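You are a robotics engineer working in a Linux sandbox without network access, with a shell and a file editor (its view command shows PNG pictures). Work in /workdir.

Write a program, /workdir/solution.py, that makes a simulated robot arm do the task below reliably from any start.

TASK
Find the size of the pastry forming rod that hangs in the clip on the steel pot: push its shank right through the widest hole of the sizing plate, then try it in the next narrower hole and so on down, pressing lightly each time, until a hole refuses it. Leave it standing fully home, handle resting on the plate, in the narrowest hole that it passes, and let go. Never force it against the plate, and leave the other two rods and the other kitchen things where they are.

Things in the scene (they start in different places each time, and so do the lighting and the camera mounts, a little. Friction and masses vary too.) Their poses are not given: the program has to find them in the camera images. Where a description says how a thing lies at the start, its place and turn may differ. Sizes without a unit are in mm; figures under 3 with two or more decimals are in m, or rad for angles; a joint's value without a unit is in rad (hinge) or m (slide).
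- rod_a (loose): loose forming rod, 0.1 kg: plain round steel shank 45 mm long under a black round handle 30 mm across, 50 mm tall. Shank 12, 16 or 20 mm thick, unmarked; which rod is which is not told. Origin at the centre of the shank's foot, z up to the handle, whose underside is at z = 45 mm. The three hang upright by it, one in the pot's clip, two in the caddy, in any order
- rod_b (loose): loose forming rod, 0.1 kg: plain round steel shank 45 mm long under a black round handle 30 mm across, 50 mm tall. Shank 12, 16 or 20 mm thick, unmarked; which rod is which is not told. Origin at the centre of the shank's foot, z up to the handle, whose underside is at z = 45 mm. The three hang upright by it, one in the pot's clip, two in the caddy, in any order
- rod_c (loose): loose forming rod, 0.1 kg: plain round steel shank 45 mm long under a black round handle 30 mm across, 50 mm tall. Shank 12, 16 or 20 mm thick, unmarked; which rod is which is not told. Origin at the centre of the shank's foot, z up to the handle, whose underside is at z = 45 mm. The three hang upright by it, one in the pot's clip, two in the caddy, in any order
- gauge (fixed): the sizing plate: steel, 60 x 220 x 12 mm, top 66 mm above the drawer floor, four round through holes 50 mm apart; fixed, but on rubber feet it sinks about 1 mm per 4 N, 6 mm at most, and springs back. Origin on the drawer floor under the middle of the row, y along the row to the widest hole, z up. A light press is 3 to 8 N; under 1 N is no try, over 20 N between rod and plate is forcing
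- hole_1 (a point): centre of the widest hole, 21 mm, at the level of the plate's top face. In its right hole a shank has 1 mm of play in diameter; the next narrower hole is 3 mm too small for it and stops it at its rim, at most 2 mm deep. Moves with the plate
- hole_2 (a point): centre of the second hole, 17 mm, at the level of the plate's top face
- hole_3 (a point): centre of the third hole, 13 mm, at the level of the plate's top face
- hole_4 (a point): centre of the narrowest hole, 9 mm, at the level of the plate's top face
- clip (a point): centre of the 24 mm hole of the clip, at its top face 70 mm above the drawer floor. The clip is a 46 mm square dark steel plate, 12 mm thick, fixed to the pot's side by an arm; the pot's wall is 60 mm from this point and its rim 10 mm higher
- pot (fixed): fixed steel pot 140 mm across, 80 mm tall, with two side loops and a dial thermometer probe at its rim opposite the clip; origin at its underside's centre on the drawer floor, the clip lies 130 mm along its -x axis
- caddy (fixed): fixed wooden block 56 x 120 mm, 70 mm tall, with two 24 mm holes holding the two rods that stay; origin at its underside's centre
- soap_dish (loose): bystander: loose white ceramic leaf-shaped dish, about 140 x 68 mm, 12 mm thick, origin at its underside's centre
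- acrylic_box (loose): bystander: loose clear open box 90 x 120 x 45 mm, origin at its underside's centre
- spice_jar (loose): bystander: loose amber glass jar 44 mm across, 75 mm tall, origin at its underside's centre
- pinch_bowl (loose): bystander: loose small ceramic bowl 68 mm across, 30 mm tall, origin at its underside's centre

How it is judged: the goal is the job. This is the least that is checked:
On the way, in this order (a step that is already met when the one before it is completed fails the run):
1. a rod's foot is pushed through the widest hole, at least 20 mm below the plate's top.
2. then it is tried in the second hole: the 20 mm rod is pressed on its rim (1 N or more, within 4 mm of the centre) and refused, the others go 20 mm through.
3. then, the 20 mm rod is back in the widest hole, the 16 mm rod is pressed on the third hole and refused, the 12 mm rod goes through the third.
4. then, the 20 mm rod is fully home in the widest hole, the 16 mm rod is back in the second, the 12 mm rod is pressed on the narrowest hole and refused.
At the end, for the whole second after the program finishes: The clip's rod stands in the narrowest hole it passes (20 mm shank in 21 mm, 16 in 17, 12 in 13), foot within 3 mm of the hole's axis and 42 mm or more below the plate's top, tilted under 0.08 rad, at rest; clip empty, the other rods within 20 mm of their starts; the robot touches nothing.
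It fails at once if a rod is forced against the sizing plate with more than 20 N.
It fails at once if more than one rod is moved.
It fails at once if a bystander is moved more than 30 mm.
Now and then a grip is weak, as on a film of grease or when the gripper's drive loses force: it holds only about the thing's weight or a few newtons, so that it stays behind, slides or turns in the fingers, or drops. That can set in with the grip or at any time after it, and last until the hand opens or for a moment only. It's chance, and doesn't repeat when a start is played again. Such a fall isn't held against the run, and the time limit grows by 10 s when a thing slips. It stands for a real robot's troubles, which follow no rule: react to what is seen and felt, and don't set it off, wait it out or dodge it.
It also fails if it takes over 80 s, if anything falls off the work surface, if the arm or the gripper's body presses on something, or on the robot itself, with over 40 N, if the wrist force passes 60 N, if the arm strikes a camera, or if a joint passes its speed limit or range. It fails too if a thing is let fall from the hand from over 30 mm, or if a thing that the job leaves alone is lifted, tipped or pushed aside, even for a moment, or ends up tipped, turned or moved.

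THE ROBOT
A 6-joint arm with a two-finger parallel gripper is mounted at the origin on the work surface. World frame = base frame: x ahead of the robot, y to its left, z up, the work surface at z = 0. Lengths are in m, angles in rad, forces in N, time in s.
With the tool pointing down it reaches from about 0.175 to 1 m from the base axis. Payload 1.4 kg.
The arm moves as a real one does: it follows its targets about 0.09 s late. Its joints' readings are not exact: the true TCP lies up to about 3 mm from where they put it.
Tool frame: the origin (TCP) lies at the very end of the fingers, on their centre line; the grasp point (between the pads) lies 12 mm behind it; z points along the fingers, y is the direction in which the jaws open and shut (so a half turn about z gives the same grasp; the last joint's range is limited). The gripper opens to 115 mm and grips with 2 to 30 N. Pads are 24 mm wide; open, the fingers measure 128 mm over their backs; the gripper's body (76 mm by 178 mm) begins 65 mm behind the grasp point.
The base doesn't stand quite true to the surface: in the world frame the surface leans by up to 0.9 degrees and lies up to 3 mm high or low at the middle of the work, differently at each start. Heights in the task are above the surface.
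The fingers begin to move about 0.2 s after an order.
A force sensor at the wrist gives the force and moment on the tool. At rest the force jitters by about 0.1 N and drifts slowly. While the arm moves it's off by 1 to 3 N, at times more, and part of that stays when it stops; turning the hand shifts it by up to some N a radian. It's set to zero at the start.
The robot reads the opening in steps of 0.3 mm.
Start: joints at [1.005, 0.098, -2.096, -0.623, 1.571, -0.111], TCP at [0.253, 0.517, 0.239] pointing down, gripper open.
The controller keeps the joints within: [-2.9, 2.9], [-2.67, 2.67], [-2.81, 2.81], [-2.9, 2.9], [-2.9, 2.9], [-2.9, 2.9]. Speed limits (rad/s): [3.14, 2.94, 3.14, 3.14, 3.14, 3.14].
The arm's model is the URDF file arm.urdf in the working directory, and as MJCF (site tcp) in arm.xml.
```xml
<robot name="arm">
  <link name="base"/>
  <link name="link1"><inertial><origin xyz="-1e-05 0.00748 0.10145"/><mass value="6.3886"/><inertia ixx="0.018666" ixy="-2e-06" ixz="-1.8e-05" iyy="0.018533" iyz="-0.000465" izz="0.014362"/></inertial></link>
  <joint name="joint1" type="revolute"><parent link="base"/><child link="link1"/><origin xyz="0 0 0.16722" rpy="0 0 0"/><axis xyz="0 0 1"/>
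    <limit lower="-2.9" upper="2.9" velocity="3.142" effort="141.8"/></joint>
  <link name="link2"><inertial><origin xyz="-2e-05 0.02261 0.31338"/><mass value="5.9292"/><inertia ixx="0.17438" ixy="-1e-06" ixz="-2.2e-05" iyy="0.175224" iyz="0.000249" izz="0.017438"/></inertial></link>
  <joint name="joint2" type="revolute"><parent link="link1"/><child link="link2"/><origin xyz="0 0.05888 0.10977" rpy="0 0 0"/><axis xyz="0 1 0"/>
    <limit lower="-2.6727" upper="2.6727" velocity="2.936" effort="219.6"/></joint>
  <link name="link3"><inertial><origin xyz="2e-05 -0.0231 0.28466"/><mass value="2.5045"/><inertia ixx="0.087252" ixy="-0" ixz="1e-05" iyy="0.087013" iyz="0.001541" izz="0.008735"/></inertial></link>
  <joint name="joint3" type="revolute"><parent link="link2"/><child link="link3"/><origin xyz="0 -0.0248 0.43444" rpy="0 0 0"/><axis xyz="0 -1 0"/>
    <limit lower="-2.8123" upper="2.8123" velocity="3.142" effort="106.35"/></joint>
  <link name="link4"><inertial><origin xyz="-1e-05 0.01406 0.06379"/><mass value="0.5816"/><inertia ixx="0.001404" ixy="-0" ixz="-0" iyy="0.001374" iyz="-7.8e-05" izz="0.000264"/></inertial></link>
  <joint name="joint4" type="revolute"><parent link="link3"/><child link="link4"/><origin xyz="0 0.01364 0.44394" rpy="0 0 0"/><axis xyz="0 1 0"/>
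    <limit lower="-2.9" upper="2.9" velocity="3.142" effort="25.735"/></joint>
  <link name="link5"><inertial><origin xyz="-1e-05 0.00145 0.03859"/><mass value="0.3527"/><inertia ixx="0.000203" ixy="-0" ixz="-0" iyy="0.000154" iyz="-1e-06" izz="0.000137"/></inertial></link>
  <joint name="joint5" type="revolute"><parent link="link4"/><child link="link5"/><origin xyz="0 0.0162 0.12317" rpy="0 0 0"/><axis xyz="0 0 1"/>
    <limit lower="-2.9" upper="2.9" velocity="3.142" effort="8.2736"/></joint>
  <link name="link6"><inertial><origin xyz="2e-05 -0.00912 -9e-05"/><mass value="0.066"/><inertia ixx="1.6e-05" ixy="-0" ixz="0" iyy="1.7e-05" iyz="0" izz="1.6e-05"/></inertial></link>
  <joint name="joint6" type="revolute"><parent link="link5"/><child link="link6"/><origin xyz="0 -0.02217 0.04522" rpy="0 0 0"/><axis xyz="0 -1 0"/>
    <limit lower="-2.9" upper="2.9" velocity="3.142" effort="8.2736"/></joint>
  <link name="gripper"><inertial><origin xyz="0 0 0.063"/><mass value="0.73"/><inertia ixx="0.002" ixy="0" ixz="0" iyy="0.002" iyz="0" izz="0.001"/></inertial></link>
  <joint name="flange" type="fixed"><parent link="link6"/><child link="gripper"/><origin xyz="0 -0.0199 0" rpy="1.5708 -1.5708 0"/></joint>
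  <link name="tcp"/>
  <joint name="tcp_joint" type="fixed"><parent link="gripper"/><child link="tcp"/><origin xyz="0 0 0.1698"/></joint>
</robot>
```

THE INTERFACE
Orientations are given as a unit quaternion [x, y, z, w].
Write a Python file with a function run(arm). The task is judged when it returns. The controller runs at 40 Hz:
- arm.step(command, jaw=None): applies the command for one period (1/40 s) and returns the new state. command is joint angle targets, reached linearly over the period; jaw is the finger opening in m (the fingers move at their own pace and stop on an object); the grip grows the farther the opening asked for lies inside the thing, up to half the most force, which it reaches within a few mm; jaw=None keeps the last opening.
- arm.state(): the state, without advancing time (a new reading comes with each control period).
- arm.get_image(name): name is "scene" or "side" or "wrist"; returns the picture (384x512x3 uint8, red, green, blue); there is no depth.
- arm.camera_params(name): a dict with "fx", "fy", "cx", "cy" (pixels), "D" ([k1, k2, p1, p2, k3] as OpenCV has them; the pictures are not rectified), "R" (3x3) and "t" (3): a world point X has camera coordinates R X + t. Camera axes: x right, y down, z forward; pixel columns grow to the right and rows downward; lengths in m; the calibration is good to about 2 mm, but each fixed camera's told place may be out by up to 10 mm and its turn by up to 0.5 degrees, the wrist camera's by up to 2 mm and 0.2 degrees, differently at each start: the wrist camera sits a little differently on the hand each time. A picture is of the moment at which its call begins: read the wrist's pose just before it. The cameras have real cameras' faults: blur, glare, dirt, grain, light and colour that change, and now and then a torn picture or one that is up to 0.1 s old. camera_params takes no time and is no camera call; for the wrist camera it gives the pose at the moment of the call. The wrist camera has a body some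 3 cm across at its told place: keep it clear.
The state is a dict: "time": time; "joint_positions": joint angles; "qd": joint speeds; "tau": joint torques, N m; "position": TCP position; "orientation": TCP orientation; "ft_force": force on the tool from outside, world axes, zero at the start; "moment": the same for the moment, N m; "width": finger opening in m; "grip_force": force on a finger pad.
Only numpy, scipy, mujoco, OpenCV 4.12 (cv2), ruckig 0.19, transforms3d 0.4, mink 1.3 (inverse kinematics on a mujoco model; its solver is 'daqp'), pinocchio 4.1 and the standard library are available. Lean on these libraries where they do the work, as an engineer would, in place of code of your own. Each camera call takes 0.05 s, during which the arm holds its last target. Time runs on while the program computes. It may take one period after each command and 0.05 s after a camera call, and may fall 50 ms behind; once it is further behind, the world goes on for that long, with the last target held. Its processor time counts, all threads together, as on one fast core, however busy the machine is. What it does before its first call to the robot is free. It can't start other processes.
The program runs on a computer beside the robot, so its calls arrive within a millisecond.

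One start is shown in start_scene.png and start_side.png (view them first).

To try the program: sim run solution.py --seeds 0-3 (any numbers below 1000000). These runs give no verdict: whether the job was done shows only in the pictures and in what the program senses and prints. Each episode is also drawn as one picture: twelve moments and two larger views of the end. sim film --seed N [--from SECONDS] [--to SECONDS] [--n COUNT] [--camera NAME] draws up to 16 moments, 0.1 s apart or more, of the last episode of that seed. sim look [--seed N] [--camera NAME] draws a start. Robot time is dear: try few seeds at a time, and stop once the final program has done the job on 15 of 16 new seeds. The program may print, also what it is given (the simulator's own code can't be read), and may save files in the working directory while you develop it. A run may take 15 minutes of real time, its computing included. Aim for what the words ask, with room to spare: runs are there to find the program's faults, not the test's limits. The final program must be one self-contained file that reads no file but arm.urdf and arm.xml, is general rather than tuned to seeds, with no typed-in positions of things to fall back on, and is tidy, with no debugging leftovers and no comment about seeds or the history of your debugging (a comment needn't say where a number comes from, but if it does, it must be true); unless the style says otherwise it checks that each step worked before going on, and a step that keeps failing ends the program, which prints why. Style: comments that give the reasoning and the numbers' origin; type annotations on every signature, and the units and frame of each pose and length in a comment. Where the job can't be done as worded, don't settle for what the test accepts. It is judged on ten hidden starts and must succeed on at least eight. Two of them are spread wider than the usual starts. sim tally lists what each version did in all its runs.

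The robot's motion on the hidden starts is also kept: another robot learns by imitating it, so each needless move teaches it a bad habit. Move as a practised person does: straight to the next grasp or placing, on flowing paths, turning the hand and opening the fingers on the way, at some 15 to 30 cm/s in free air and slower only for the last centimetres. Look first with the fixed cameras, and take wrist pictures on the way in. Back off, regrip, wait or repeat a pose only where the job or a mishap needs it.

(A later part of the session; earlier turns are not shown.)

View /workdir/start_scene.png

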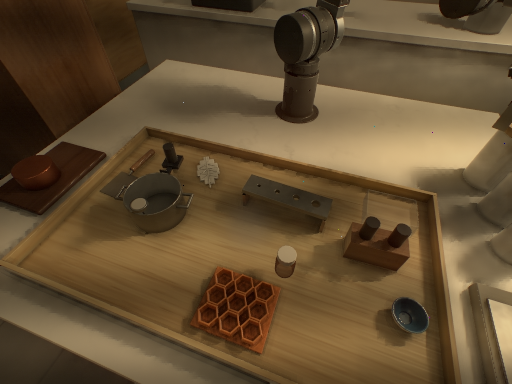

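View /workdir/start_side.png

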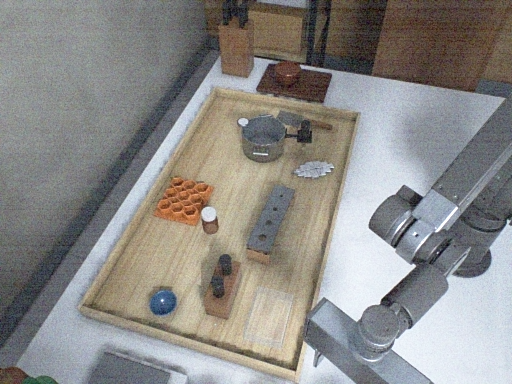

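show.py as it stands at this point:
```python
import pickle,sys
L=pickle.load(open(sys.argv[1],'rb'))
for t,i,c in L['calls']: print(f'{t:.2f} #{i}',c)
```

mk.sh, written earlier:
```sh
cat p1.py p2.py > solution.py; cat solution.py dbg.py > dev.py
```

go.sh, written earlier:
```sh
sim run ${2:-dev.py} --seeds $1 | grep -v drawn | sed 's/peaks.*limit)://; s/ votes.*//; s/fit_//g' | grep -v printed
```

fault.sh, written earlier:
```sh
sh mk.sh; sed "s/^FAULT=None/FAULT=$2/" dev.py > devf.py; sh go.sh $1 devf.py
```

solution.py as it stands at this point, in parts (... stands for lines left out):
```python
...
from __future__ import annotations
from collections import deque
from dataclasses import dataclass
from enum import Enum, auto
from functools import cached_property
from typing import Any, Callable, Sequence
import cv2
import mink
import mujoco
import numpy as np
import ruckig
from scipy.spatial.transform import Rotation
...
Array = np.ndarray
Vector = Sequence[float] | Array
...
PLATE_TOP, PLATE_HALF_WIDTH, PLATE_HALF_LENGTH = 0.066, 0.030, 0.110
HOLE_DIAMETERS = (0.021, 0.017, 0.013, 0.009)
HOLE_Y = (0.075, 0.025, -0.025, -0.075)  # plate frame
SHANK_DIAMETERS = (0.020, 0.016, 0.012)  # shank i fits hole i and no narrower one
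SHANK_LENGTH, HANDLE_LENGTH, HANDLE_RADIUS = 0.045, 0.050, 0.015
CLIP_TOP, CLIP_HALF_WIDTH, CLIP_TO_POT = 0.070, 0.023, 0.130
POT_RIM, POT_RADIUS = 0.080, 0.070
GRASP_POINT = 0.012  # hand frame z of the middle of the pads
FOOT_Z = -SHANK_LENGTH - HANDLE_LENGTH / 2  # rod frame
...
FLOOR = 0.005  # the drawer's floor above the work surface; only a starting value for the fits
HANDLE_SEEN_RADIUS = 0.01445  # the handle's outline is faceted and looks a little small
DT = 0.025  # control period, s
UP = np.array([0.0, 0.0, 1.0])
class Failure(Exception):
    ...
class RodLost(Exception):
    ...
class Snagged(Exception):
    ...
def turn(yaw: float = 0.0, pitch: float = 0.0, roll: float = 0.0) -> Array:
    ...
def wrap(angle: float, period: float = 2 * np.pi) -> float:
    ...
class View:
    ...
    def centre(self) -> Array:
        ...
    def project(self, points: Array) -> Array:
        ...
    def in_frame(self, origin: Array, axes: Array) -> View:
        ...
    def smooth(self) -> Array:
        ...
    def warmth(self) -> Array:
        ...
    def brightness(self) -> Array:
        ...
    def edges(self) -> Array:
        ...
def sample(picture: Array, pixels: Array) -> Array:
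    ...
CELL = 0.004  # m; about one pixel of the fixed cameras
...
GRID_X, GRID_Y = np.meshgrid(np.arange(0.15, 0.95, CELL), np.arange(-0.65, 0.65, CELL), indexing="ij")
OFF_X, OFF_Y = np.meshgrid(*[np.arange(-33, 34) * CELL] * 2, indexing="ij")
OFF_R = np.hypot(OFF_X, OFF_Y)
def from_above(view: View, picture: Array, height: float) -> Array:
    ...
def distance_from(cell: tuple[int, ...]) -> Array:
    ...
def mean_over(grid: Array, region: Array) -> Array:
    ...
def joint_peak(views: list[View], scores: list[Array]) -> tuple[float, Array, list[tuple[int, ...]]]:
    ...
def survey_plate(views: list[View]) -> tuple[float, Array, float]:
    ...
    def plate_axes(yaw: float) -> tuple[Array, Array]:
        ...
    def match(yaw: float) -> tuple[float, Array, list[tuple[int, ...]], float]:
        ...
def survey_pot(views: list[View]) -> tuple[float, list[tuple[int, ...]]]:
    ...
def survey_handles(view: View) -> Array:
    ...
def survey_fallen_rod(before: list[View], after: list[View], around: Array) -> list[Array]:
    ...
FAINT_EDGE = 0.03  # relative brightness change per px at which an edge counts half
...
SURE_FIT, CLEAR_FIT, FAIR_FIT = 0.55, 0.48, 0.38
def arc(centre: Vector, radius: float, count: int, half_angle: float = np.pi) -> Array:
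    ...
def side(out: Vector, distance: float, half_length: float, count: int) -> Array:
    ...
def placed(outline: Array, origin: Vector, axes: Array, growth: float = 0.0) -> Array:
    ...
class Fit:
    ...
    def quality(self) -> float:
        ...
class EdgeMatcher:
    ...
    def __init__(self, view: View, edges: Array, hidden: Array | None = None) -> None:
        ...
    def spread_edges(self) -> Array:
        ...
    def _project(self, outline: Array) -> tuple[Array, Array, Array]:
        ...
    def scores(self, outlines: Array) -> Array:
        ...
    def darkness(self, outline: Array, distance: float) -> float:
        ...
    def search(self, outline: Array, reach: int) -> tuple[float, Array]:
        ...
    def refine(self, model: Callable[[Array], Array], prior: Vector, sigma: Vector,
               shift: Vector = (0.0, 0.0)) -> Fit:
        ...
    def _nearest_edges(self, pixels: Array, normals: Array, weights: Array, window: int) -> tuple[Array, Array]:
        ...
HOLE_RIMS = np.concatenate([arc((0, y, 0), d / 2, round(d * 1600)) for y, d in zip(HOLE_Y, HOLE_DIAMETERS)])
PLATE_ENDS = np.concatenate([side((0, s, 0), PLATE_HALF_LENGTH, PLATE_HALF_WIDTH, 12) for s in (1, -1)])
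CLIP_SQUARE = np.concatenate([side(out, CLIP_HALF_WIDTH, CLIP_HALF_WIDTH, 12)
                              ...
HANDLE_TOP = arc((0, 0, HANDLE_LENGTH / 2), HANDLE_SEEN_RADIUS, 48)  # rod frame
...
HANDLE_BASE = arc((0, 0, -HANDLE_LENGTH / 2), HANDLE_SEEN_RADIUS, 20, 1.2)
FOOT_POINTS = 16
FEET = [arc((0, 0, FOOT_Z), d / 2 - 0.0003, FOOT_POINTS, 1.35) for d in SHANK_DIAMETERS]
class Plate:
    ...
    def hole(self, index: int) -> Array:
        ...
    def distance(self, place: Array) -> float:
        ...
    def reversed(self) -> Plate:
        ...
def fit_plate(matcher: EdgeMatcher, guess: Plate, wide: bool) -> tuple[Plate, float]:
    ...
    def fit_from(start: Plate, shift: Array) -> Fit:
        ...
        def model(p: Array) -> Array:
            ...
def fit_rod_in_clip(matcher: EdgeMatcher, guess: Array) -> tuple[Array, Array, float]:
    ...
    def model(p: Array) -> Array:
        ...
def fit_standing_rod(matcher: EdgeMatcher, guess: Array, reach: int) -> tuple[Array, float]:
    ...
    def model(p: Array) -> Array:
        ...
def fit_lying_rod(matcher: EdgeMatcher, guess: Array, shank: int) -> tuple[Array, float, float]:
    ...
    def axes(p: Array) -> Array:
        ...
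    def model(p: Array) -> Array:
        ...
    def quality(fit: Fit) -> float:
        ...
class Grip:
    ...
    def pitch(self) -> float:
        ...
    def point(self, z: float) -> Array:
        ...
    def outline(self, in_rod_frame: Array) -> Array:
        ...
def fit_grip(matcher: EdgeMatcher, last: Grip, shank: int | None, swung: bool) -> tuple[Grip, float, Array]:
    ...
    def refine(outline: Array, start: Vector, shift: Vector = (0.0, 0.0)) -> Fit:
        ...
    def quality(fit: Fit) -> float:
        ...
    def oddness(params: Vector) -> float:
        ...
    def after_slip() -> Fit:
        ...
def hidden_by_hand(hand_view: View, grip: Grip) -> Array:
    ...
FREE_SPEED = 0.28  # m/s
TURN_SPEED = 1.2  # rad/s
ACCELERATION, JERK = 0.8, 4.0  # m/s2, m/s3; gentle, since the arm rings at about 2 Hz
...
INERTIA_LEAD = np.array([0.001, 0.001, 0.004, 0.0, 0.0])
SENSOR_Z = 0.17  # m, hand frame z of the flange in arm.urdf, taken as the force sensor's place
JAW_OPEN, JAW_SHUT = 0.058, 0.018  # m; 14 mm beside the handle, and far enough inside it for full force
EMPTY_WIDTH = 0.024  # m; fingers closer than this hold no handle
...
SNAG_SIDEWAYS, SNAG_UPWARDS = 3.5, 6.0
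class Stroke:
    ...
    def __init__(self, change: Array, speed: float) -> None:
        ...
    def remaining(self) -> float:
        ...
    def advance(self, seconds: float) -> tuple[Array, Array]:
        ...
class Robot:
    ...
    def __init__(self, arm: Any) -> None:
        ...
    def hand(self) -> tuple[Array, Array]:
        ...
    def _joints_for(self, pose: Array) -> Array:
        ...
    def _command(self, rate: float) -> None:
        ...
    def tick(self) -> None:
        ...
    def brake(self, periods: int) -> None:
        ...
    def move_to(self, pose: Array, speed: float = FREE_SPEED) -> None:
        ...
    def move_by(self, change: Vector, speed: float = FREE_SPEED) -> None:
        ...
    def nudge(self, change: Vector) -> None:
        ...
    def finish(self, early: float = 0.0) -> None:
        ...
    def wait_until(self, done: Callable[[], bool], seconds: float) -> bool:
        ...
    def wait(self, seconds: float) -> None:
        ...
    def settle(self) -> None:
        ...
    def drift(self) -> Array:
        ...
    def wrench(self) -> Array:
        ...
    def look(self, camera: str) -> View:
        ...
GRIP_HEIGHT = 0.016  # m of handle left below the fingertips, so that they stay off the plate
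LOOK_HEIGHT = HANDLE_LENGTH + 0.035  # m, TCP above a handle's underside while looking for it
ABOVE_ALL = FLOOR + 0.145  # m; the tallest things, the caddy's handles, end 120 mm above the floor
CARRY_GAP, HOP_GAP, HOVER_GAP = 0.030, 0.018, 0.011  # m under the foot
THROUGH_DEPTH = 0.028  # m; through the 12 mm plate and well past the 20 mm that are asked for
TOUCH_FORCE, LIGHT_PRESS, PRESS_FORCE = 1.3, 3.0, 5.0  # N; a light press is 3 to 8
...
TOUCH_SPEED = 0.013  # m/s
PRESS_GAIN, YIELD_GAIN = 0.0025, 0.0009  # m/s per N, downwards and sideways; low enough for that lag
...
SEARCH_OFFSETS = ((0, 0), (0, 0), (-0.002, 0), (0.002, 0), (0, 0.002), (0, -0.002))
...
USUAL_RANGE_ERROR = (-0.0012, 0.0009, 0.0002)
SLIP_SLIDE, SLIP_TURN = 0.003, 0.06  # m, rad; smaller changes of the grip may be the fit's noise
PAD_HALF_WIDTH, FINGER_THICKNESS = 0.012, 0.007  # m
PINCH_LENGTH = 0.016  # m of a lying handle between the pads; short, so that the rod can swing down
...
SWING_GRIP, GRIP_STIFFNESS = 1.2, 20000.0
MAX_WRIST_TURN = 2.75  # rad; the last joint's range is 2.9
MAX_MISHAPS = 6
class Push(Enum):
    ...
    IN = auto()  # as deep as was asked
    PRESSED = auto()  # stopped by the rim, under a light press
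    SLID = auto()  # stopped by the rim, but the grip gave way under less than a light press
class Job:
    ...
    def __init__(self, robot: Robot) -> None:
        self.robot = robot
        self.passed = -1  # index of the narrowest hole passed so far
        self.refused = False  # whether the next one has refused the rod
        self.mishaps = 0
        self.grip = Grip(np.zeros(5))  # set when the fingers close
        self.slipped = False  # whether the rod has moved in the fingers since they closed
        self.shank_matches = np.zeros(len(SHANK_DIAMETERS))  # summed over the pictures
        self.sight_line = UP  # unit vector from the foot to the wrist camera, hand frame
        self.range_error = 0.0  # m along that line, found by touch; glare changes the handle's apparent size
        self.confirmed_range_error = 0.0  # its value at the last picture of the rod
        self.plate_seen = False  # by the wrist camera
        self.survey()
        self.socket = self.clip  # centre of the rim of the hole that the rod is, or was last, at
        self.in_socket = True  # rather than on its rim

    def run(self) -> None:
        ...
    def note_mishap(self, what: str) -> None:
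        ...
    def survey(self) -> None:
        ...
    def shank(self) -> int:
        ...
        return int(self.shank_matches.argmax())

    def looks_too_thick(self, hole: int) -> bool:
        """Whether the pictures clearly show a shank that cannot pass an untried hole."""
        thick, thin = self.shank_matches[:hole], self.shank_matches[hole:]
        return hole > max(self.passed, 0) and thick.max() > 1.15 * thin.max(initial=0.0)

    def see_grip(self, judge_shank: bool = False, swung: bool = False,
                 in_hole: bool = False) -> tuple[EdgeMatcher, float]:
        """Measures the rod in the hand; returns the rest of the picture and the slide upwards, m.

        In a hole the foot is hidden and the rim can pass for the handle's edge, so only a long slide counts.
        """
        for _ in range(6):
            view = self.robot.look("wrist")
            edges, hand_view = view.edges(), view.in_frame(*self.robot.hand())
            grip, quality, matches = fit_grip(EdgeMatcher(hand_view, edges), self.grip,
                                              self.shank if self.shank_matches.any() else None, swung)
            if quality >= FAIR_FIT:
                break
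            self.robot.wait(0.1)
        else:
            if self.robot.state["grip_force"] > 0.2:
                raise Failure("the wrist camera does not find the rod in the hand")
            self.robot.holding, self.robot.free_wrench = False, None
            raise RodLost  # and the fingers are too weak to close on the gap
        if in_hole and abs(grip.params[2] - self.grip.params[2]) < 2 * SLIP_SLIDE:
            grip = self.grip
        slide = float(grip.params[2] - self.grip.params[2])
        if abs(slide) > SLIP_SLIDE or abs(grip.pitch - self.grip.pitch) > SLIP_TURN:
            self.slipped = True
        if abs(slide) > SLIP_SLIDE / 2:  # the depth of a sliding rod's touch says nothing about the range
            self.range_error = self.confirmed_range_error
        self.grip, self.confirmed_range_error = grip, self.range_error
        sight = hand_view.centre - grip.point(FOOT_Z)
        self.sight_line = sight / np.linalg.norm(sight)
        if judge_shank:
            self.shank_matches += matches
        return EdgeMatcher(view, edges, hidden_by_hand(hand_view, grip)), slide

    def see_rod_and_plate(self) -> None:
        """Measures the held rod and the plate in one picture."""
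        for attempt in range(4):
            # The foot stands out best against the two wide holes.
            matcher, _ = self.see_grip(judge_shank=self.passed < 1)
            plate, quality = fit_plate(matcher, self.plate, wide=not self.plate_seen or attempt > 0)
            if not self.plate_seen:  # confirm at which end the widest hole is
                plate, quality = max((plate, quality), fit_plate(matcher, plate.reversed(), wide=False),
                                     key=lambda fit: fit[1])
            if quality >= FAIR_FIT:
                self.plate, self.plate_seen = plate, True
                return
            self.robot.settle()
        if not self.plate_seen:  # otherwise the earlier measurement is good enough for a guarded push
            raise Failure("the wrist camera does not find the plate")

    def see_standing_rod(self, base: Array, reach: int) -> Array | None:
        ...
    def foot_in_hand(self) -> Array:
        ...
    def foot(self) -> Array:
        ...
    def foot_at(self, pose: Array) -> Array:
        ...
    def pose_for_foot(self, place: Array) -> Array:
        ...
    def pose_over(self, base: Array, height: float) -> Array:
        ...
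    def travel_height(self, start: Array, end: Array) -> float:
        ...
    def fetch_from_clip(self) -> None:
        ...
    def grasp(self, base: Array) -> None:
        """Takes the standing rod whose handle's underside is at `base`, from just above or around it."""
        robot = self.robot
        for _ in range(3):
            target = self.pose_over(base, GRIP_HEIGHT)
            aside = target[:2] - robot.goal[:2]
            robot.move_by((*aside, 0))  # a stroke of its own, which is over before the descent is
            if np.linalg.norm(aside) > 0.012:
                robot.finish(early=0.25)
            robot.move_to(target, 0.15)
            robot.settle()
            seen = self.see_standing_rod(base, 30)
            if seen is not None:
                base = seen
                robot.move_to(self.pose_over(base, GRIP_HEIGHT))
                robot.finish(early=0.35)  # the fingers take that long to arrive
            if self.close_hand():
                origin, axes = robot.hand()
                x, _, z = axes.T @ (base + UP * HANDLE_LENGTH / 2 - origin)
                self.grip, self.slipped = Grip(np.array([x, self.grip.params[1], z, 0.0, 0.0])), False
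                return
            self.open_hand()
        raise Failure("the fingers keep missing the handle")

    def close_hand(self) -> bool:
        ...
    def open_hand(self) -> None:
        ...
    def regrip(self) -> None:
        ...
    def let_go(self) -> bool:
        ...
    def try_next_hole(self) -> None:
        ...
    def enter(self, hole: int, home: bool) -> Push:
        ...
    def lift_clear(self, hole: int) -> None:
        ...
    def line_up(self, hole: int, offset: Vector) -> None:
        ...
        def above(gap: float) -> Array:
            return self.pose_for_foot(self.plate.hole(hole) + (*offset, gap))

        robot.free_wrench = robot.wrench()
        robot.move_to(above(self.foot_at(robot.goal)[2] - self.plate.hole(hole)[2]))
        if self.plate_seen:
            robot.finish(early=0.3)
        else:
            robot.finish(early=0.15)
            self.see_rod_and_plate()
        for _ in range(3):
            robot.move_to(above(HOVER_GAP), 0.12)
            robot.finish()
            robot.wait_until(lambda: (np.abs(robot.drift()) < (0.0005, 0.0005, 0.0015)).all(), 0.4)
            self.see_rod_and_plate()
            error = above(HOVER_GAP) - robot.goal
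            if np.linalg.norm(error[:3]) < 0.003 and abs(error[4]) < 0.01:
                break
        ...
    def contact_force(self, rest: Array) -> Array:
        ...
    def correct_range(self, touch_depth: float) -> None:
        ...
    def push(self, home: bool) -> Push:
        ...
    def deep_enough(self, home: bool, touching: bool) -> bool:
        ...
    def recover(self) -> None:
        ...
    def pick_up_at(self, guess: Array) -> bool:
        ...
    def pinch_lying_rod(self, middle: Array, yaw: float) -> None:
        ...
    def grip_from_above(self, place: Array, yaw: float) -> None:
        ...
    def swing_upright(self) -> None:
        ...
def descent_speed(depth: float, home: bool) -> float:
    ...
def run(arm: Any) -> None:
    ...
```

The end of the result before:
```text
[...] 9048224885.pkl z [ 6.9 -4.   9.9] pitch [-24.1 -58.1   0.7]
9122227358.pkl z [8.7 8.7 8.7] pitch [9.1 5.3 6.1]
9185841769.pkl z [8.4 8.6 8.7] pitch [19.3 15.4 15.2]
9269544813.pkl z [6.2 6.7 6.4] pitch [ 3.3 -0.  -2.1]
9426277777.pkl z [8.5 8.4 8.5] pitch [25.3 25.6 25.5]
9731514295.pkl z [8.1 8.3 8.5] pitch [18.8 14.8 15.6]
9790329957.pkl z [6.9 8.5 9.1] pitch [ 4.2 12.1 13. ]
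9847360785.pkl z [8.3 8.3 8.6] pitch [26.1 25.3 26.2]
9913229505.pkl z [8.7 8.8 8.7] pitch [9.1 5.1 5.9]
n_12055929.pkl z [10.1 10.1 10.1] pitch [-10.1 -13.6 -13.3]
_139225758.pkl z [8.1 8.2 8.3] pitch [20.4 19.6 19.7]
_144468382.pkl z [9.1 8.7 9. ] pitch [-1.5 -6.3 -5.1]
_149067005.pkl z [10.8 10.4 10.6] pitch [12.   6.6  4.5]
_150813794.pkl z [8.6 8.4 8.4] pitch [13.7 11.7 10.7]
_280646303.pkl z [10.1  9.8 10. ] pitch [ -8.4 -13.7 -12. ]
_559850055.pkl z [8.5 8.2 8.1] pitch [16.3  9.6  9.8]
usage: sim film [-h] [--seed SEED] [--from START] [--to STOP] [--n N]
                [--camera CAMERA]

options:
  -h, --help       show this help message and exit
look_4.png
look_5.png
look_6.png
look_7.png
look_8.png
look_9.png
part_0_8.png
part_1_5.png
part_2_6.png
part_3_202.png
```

```bash
cd /workdir && python3 - <<'E'
s=open('p2.py').read()
a=s.index("    def see_grip(");b=s.index("    def see_rod_and_plate")
s=s[:a]+'''    def see_grip(self, judge_shank: bool = False, swung: bool = False,
                 in_hole: bool = False) -> tuple[EdgeMatcher, float]:
        """Measures the rod in the hand; returns the rest of the picture and the slide upwards, m."""
        # Only a long slide counts against the grasp's rough estimate, or in a hole, where the foot
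        # is hidden and the rim can pass for the handle's edge.
        rough = in_hole or not self.grip_seen
        doubted = swung
        for _ in range(7):
            view = self.robot.look("wrist")
            edges, hand_view = view.edges(), view.in_frame(*self.robot.hand())
            grip, quality, matches = fit_grip(EdgeMatcher(hand_view, edges), self.grip,
                                              self.shank if self.shank_matches.any() else None, swung)
            slide = float(grip.params[2] - self.grip.params[2])
            if rough and abs(slide) < 2 * SLIP_SLIDE:
                grip, slide = self.grip if in_hole else grip, 0.0
            moved = abs(slide) > SLIP_SLIDE or abs(grip.pitch - self.grip.pitch) > SLIP_TURN
            if quality < FAIR_FIT:
                self.robot.wait(0.1)
            elif moved and not doubted:  # a torn picture can look like a slip, so it takes two
                doubted = True
            else:
                break
        else:
            if self.robot.state["grip_force"] > 0.2:
                raise Failure("the wrist camera does not find the rod in the hand")
            self.robot.holding, self.robot.free_wrench = False, None
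            raise RodLost  # and the fingers are too weak to close on the gap
        if abs(slide) > SLIP_SLIDE / 2:  # the depth of a sliding rod's touch says nothing about the range
            self.range_error = self.confirmed_range_error
        self.confirmed_range_error = self.range_error
        self.grip, self.grip_seen, self.slipped = grip, True, self.slipped or moved
        sight = hand_view.centre - grip.point(FOOT_Z)
        self.sight_line = sight / np.linalg.norm(sight)
        if judge_shank:
            self.shank_matches += matches
        return EdgeMatcher(view, edges, hidden_by_hand(hand_view, grip)), slide

'''+s[b:]
def rep(a,b):
    global s
    assert s.count(a)==1,a
    s=s.replace(a,b)
rep("""        self.slipped = False  # whether the rod has moved""","""        self.grip_seen = False  # whether a picture has measured it since
        self.slipped = False  # whether the rod has moved""")
rep("""                self.grip, self.slipped = Grip(np.array([x, self.grip.params[1], z, 0.0, 0.0])), False
""","""                self.grip = Grip(np.array([x, self.grip.params[1], z, 0.0, 0.0]))
                self.grip_seen = self.slipped = False
""")
open('p2.py','w').write(s)
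E
sh mk.sh; python3 -m pyflakes solution.py; sh fault.sh 5 "('lift_clear',1,0.25,0.02996,99)";  sh fault.sh 6 "('push',2,0.2,0.029965,99)"; sh fault.sh 7 "('line_up',2,0.1,0.02996,99)"
```

```text
seed 5: ran (33.15 s, 0.57 s of it while the program computed)
   {'wrist_N': 6.9, 'joint_speed': 0.21}
    10.3 push home=False IN depth=26.5 Fz=1.0 Fxy=0.1 yield=[0. 0.] dur=1.6 re=0.0 slip=False
    13.4 push home=False IN depth=26.4 Fz=0.3 Fxy=0.1 yield=[0. 0.] dur=1.6 re=0.0 slip=False
    16.4 push home=False SLID depth=2.5 Fz=3.3 Fxy=0.3 yield=[-0.5  0.1] dur=1.4 re=0.0 slip=True
    18.8 push home=True SLID depth=3.4 Fz=1.5 Fxy=0.1 yield=[0. 0.] dur=0.9 re=0.0 slip=True
    18.8 s: the rod moved in the fingers; taking a fresh hold
    24.0 push home=True IN depth=46.3 Fz=2.0 Fxy=2.0 yield=[-0.5  0.1] dur=2.3 re=0.0 slip=False
    26.9 push home=False PRESSED depth=2.1 Fz=6.3 Fxy=1.0 yield=[-0.6  0.1] dur=1.1 re=1.4 slip=False
    30.6 push home=True IN depth=45.2 Fz=2.7 Fxy=1.5 yield=[-0.1  0. ] dur=2.2 re=1.4 slip=False
    The shank is 16 mm; the rod stands in the 17 mm hole.
    data/run_741481262.pkl {'rod_in_clip': (1, 0.67), 'standing_rod': (3, 0.72), 'grip': (25, 0.56), 'plate': (9, 0.34)}
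1 run
seed 6: ran (28.77 s, 0.67 s of it while the program computed)
   {'wrist_N': 6.64, 'joint_speed': 0.21}
    10.0 push home=False IN depth=27.0 Fz=1.0 Fxy=0.9 yield=[-0.1 -0. ] dur=1.6 re=0.0 slip=False
    12.8 push home=False SLID depth=0.7 Fz=2.3 Fxy=0.2 yield=[ 0.5 -0.1] dur=1.0 re=0.0 slip=True
    14.8 push home=True SLID depth=0.6 Fz=1.1 Fxy=0.2 yield=[0. 0.] dur=1.0 re=0.0 slip=True
    14.8 s: the rod moved in the fingers; taking a fresh hold
    19.7 push home=True IN depth=44.8 Fz=2.8 Fxy=1.9 yield=[-0.3 -0. ] dur=2.2 re=0.0 slip=False
    22.5 push home=False PRESSED depth=2.0 Fz=7.0 Fxy=1.4 yield=[-0.2  0. ] dur=1.0 re=0.0 slip=False
    26.1 push home=True IN depth=44.8 Fz=1.7 Fxy=1.6 yield=[-0.2  0. ] dur=2.2 re=0.0 slip=False
    The shank is 20 mm; the rod stands in the 21 mm hole.
    data/run_854572758.pkl {'rod_in_clip': (1, 0.59), 'standing_rod': (3, 0.69), 'grip': (21, 0.47), 'plate': (8, 0.31)}
1 run
seed 7: ran (25.81 s, 0.46 s of it while the program computed)
   {'wrist_N': 7.2, 'joint_speed': 0.23}
    10.8 push home=True IN depth=46.0 Fz=3.0 Fxy=0.3 yield=[-0.  0.] dur=2.3 re=0.0 slip=True
    10.8 s: the rod moved in the fingers; taking a fresh hold
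    16.0 push home=True PRESSED depth=8.8 Fz=7.2 Fxy=1.4 yield=[-0.1 -0.1] dur=0.7 re=0.0 slip=True
    17.9 push home=True SLID depth=2.0 Fz=0.5 Fxy=0.1 yield=[0. 0.] dur=0.8 re=0.0 slip=True
    18.0 s: the rod moved in the fingers; taking a fresh hold
    23.2 push home=True IN depth=45.9 Fz=2.5 Fxy=0.3 yield=[-0.  0.] dur=2.3 re=0.0 slip=False
    The shank is 20 mm; the rod stands in the 21 mm hole.
    data/run_958908784.pkl {'rod_in_clip': (1, 0.72), 'standing_rod': (4, 0.83), 'grip': (22, 0.68), 'plate': (8, 0.31)}
1 run
```

```bash
cd /workdir && python3 show.py data/run_958908784.pkl | cut -c1-150
```

```text
0.00 #1 survey_plate 1.01 [502.  178.1] -0.21
3.51 #2 fit_rod_in_clip [ 445.9 -188.1   73.3] d=[ 0.8 -7.7 -1.7] q=0.72
4.48 #3 fit_standing_rod [ 446.5 -187.8   74.1] d=[0.6 0.3 0.8] q=0.83
5.66 #4 fit_grip [ 0.1 -0.4  8.9  9.4  3.4] foot [ -0.5  -0.1 -61.1] q=0.74 [86. 60. 20.]
7.71 #5 fit_grip [ 0.1 -0.4  5.1  1.9  2.3] foot [ -0.   -0.2 -64.9] q=0.80 [76.  0. 11.]
7.71 #6 fit_grip [ 0.2 -0.4  5.2  1.4  2. ] foot [  0.1  -0.2 -64.8] q=0.77 [78.  2. 15.]
7.71 #6 fit_plate [ 506.2  171.5   75.1 -213.2    1.8    1.2] q=0.79
7.71 #6 fit_plate [ 506.2  171.5   75.1 -213.2    1.8    1.2] q=0.79
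7.71 #6 fit_plate [ 507.3  170.6   78.5 2928.    -1.8   -3.4] q=0.31
8.43 #7 fit_grip [ 0.2 -0.4  5.2  2.4  1.3] foot [  0.   -0.3 -64.8] q=0.74 [80.  1.  9.]
8.43 #7 fit_plate [ 506.3  171.4   75.3 -215.6    3.1    2.4] q=0.76
9.78 #8 fit_grip [ 0.1 -0.3  5.2  7.   2.3] foot [ -0.4  -0.2 -64.8] q=0.73 [28. 12. 33.]
10.83 #9 fit_grip [ 0.2 -0.4  5.3  5.7  0.3] foot [ -0.2  -0.4 -64.6] q=0.71 [ 7.  7. 36.]
10.83 #9 push home=True IN depth=46.0 Fz=3.0 Fxy=0.3 yield=[-0.  0.] dur=2.3 re=0.0 slip=True votes=[2.4 0.6 0.4]
11.48 #10 fit_standing_rod [523.2 244.5  75.9] d=[ 0.8 -0.2  0.4] q=0.85
12.61 #11 fit_grip [ 0.  -0.4  9.   1.8  3.4] foot [ -0.1  -0.1 -61. ] q=0.70 [83.  0.  0.]
13.68 #12 fit_grip [-0.6 -0.2 -4.5  5.4  5.5] foot [ -0.9   0.1 -74.5] q=0.70 [74. 51.  0.]
13.68 #13 fit_grip [-0.5 -0.2 -4.2  3.4  5.5] foot [ -0.7   0.1 -74.2] q=0.70 [74. 50.  2.]
13.68 #13 fit_plate [ 505.9  171.6   74.5 -213.3    2.2    1.5] q=0.80
14.43 #14 fit_grip [ -0.8  -0.6 -16.6  15.7  -6. ] foot [ -1.9  -1.  -86.6] q=0.73 [33. 31.  0.]
14.43 #15 fit_grip [ -0.7  -0.5 -16.5  14.7  -5.9] foot [ -1.7  -1.  -86.5] q=0.73 [23. 31.  0.]
14.43 #15 fit_plate [ 505.8  171.5   75.2 -213.1    1.     1.1] q=0.82
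15.18 #16 fit_grip [ -3.2  -3.6 -30.4   5.8  -1. ] foot [  -3.6   -3.7 -100.4] q=0.72 [61. 56.  0.]
15.18 #17 fit_grip [ -2.8  -2.3 -30.    6.6  -7.2] foot [  -3.3   -2.9 -100. ] q=0.73 [72. 40.  0.]
15.18 #17 fit_plate [ 505.8  171.4   75.2 -212.9    0.3    0.1] q=0.81
16.01 #17 push home=True PRESSED depth=8.8 Fz=7.2 Fxy=1.4 yield=[-0.1 -0.1] dur=0.7 re=0.0 slip=True votes=[4.1 1.9 0.5]
16.43 #18 fit_grip [ -3.7  -4.7 -39.3   2.2  -3. ] foot [  -3.8   -4.9 -109.3] q=0.68 [74. 56.  0.]
16.43 #19 fit_grip [ -4.2  -5.  -43.3   5.3  -3.4] foot [  -4.6   -5.2 -113.3] q=0.69 [75. 61.  0.]
16.76 #20 fit_grip [ -3.   -4.6 -51.3   2.8  -0.4] foot [  -3.2   -4.6 -121.3] q=0.74 [77. 58.  4.]
16.76 #21 fit_grip [ -3.8  -5.  -54.5   5.6  -0.9] foot [  -4.2   -5.  -124.5] q=0.74 [77. 57.  8.]
17.93 #22 fit_grip [ -3.7  -4.9 -45.4   6.   -0.3] foot [  -4.1   -4.9 -115.4] q=0.72 [76. 61.  0.]
17.93 #23 fit_grip [ -3.9  -4.8 -43.5   4.9  -0.8] foot [  -4.2   -4.9 -113.5] q=0.71 [77. 42.  0.]
17.93 #23 push home=True SLID depth=2.0 Fz=0.5 Fxy=0.1 yield=[0. 0.] dur=0.8 re=0.0 slip=True votes=[4.1 1.9 0.5]
19.16 #24 fit_standing_rod [510.9 194.1 120.4] d=[-0.2 -1.8  0.2] q=0.85
19.98 #25 fit_grip [-0.1 -0.4  7.1  6.9 -0.2] foot [ -0.6  -0.4 -62.9] q=0.69 [79.  0.  1.]
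20.86 #26 fit_grip [-0.  -0.4  7.3  6.   0.1] foot [ -0.5  -0.4 -62.7] q=0.74 [83.  0.  3.]
20.86 #26 fit_plate [ 506.3  171.4   75.3 -214.4    2.1    1. ] q=0.72
23.21 #27 fit_grip [-0.1 -0.4  7.4 10.2  0.3] foot [ -0.8  -0.3 -62.6] q=0.70 [22. 13. 11.]
23.21 #27 push home=True IN depth=45.9 Fz=2.5 Fxy=0.3 yield=[-0.  0.] dur=2.3 re=0.0 slip=False votes=[5.  1.9 0.5]
24.46 #28 fit_standing_rod [522.8 244.1  75.6] d=[ 0.5 -0.6  0.2] q=0.86
```

```bash
cd /workdir && python3 - <<'E'
s=open('p2.py').read()
a="""            if np.linalg.norm(error[:3]) < 0.003 and abs(error[4]) < 0.01:
"""
b="""            # A wrong height alone is left to the push: raising a rod that is sliding out makes it slide more.
            if abs(error[4]) < 0.01 and (np.linalg.norm(error[:3]) < 0.003 or np.linalg.norm(error[:2]) < 0.0015):
"""
assert a in s
open('p2.py','w').write(s.replace(a,b))
E
sh mk.sh; python3 -m pyflakes solution.py; awk 'length>120' solution.py; sh go.sh 300-305 solution.py
```

```text
seed 300: ran (26.23 s, 0.36 s of it while the program computed)
   {'wrist_N': 6.37, 'joint_speed': 0.23}
    The shank is 12 mm; the rod stands in the 13 mm hole.
seed 301: ran (24.85 s, 0.35 s of it while the program computed)
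   {'wrist_N': 6.41, 'joint_speed': 0.21}
    The shank is 12 mm; the rod stands in the 13 mm hole.
seed 302: ran (25.54 s, 0.34 s of it while the program computed)
   {'wrist_N': 5.49, 'joint_speed': 0.22}
    The shank is 16 mm; the rod stands in the 17 mm hole.
seed 303: ran (26.36 s, 0.33 s of it while the program computed)
   {'wrist_N': 6.37, 'joint_speed': 0.21}
    The shank is 12 mm; the rod stands in the 13 mm hole.
seed 304: ran (21.76 s, 0.41 s of it while the program computed)
   {'wrist_N': 6.29, 'joint_speed': 0.21}
    The shank is 16 mm; the rod stands in the 17 mm hole.
seed 305: ran (26.1 s, 0.5 s of it while the program computed)
   {'wrist_N': 5.6, 'joint_speed': 0.22}
    The shank is 12 mm; the rod stands in the 13 mm hole.
6 run
```

```bash
cd /workdir && sh go.sh 306-310 solution.py; sim film --seed 302 --from 3 --to 25.5 --n 16 --camera wrist
```

```text
seed 306: ran (25.21 s, 0.46 s of it while the program computed)
   {'wrist_N': 6.33, 'joint_speed': 0.21}
    The shank is 12 mm; the rod stands in the 13 mm hole.
seed 307: ran (26.52 s, 0.42 s of it while the program computed)
   {'wrist_N': 6.55, 'joint_speed': 0.23}
    The shank is 12 mm; the rod stands in the 13 mm hole.
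seed 308: ran (26.31 s, 0.26 s of it while the program computed)
   {'wrist_N': 5.37, 'joint_speed': 0.22}
    The shank is 12 mm; the rod stands in the 13 mm hole.
seed 309: ran (25.54 s, 0.37 s of it while the program computed)
   {'wrist_N': 5.21, 'joint_speed': 0.23}
    The shank is 12 mm; the rod stands in the 13 mm hole.
seed 310: ran (25.88 s, 0.31 s of it while the program computed)
   {'wrist_N': 6.43, 'joint_speed': 0.22}
    The shank is 12 mm; the rod stands in the 13 mm hole.
5 run
picture: /workdir/pics/part_4_302.png
```

View /workdir/pics/part_4_302.png

```bash
cd /workdir && sim run solution.py --seeds 311-315; sim tally | tail -2
```

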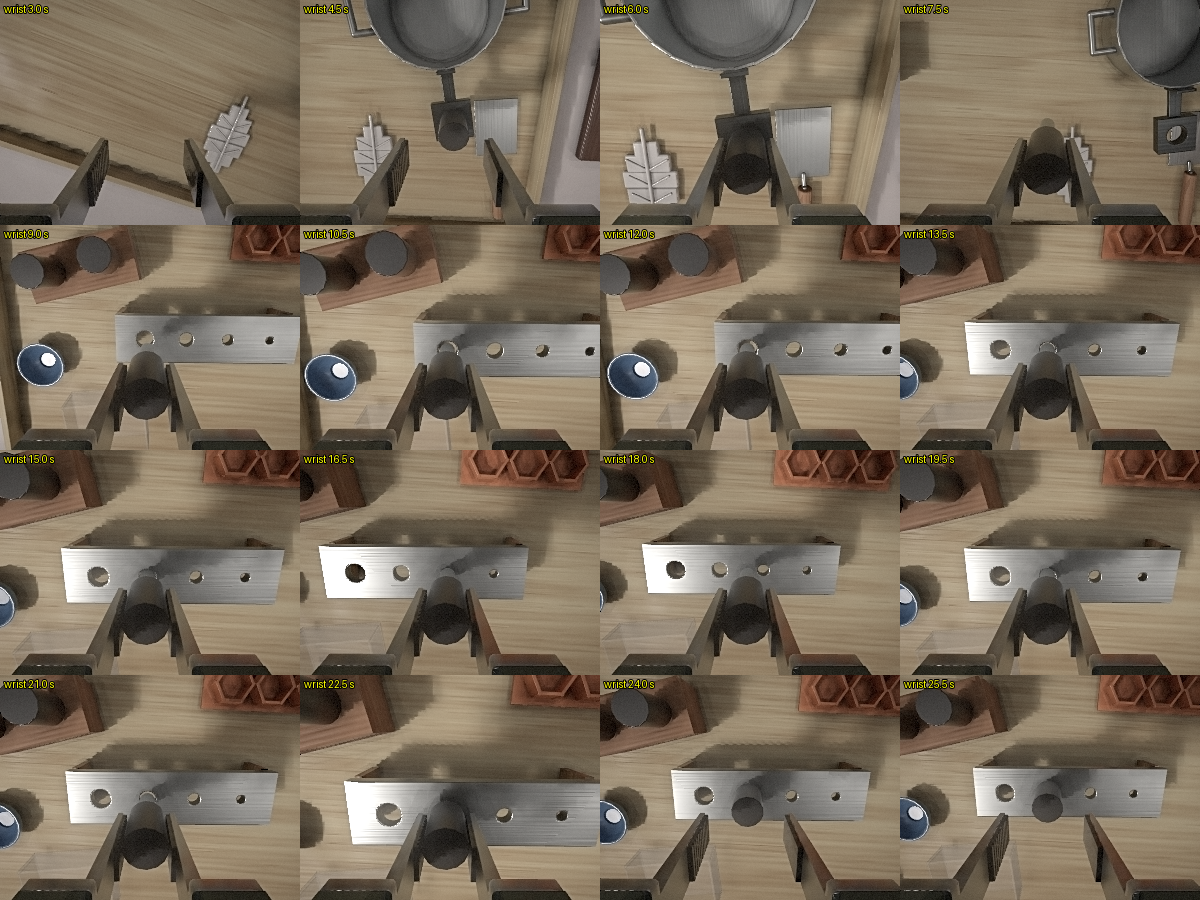

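```text
seed 311: ran (21.67 s, 0.27 s of it while the program computed)
  peaks (forces smoothed over 0.04 s; joint_speed as a share of its limit): {'wrist_N': 5.97, 'joint_speed': 0.26}
  printed:
    The shank is 16 mm; the rod stands in the 17 mm hole.
seed 312: ran (25.92 s, 0.57 s of it while the program computed)
  peaks (forces smoothed over 0.04 s; joint_speed as a share of its limit): {'wrist_N': 5.6, 'joint_speed': 0.26}
  printed:
    The shank is 12 mm; the rod stands in the 13 mm hole.
seed 313: ran (25.82 s, 0.49 s of it while the program computed)
  peaks (forces smoothed over 0.04 s; joint_speed as a share of its limit): {'wrist_N': 5.0, 'joint_speed': 0.23}
  printed:
    The shank is 12 mm; the rod stands in the 13 mm hole.
seed 314: ran (18.72 s, 0.32 s of it while the program computed)
  peaks (forces smoothed over 0.04 s; joint_speed as a share of its limit): {'wrist_N': 6.21, 'joint_speed': 0.21}
  printed:
    The shank is 20 mm; the rod stands in the 21 mm hole.
seed 315: ran (22.42 s, 0.42 s of it while the program computed)
  peaks (forces smoothed over 0.04 s; joint_speed as a share of its limit): {'wrist_N': 6.27, 'joint_speed': 0.23}
  printed:
    The shank is 16 mm; the rod stands in the 17 mm hole.
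seed 311 drawn, picture: /workdir/pics/film_100_311.png
seed 312 drawn, picture: /workdir/pics/film_100_312.png
seed 313 drawn, picture: /workdir/pics/film_100_313.png
seed 314 drawn, picture: /workdir/pics/film_100_314.png
seed 315 drawn, picture: /workdir/pics/film_100_315.png
5 run
version 33, devf.py: 1 runs, on seeds 7; peak wrist force 7 N, highest fall 0 mm, largest shift of a thing to be left alone 0 mm
version 34, solution.py as it stands: 16 runs, on seeds 300-315; peak wrist force 6 N, highest fall 0 mm, largest shift of a thing to be left alone 0 mm
```

View /workdir/pics/film_100_314.png

```bash
cd /workdir && for s in $(seq 300 315); do sim film --seed $s --from 18 --n 2 --camera wrist; done > fl.txt 2>&1; cat fl.txt | head -3; python3 -c "
import cv2
print(cv2.imread(open('fl.txt').read().split()[1]).shape)"
```

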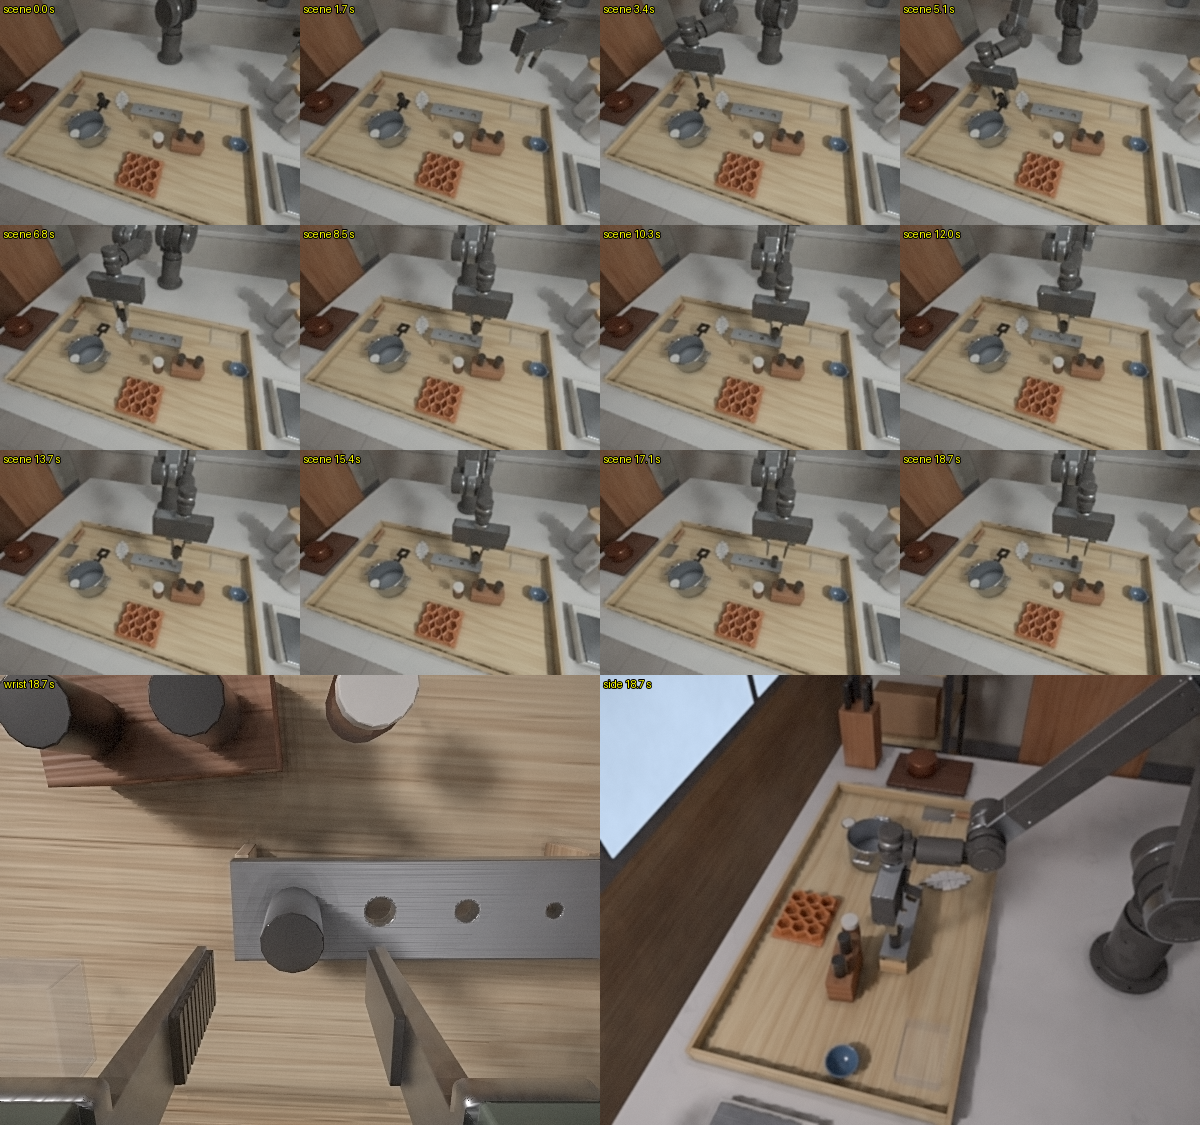

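```text
picture: /workdir/pics/part_5_300.png
picture: /workdir/pics/part_6_301.png
picture: /workdir/pics/part_7_302.png
(450, 1200, 3)
```

```bash
cd /workdir && python3 - <<'E'
import cv2,glob,os,numpy as np
T=[]
for s in range(300,316):
    f=max(glob.glob(f'pics/film_*_{s}.png'),key=os.path.getmtime)
    t=cv2.resize(cv2.imread(f)[675:,:600],(400,300),interpolation=cv2.INTER_AREA);cv2.putText(t,str(s),(330,25),0,.8,(0,255,255),2);T.append(t)
cv2.imwrite('t.png',np.vstack([np.hstack(T[i:i+4]) for i in range(0,16,4)]))
E
cat p1.py p2.py | cmp - solution.py; grep -n "open(\|from_xml\|import " solution.py
```

View /workdir/t.png

```text
14:from __future__ import annotations
16:from collections import deque
17:from dataclasses import dataclass
18:from enum import Enum, auto
19:from functools import cached_property
20:from typing import Any, Callable, Sequence
22:import cv2
23:import mink
24:import mujoco
25:import numpy as np
26:import ruckig
27:from scipy.spatial.transform import Rotation
628:        model = mujoco.MjModel.from_xml_path("arm.xml")
```

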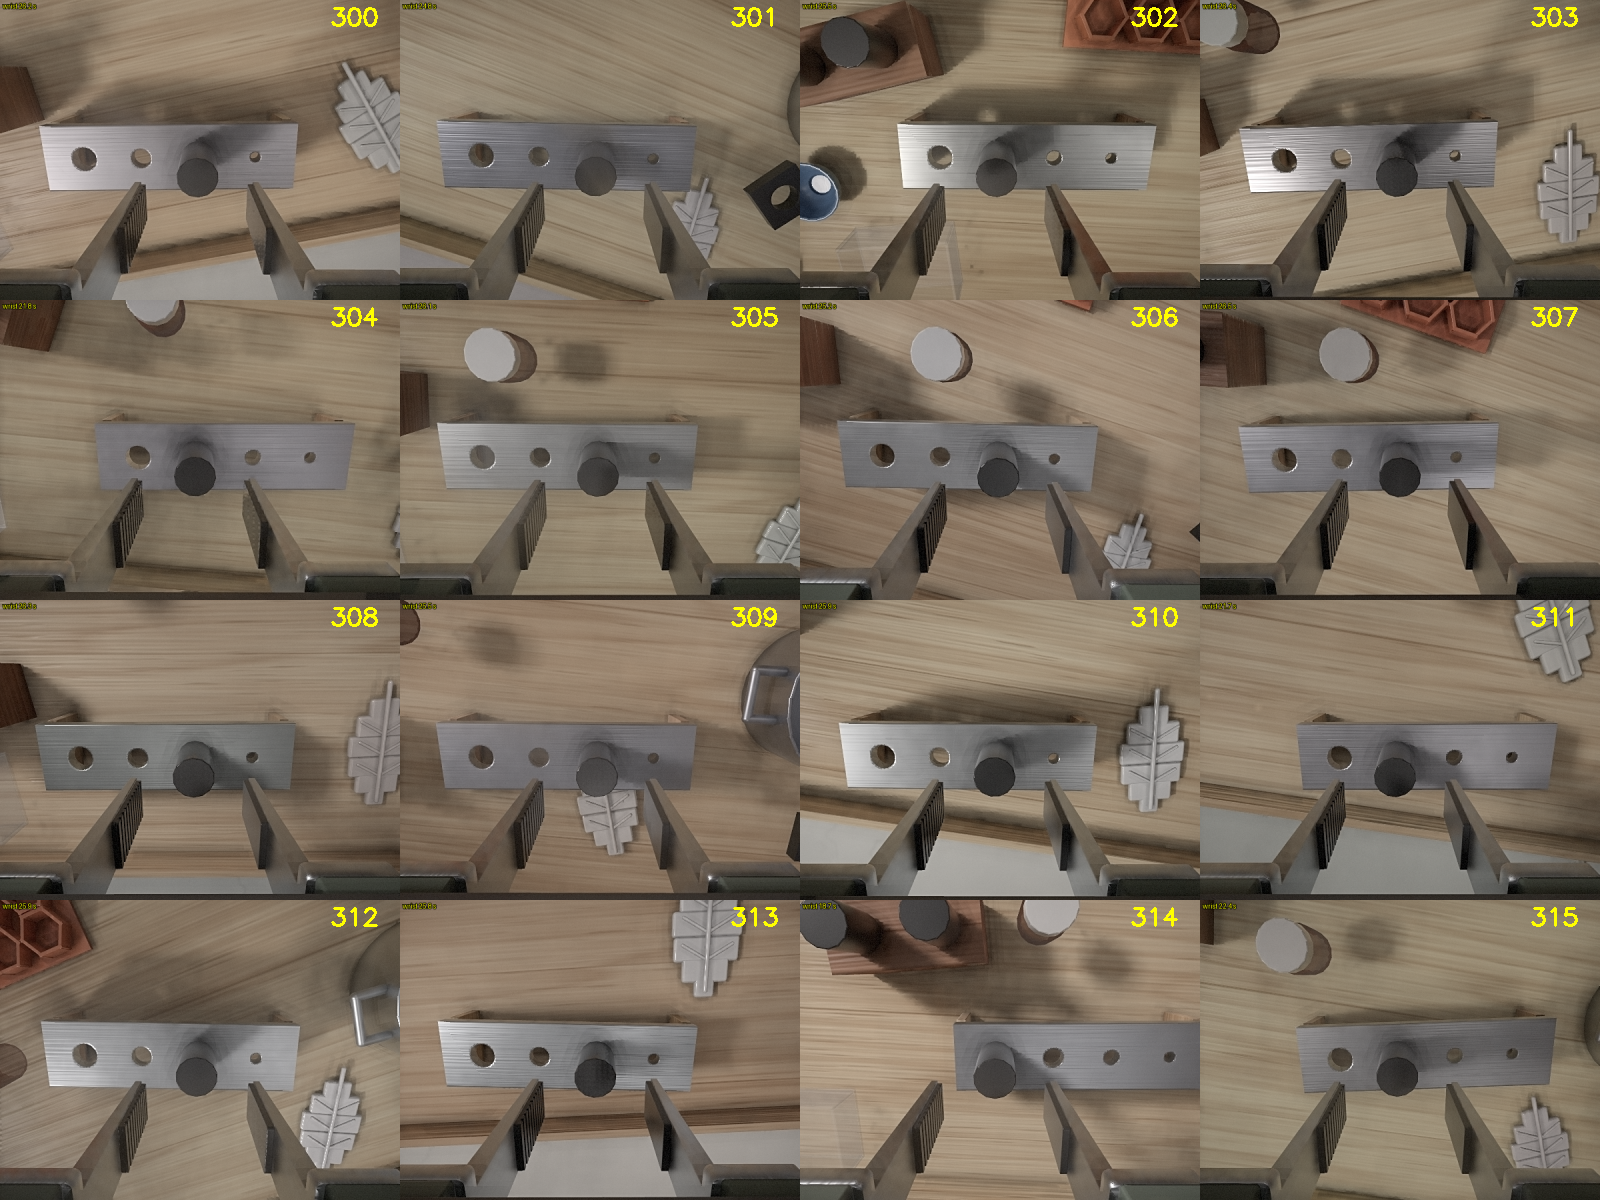

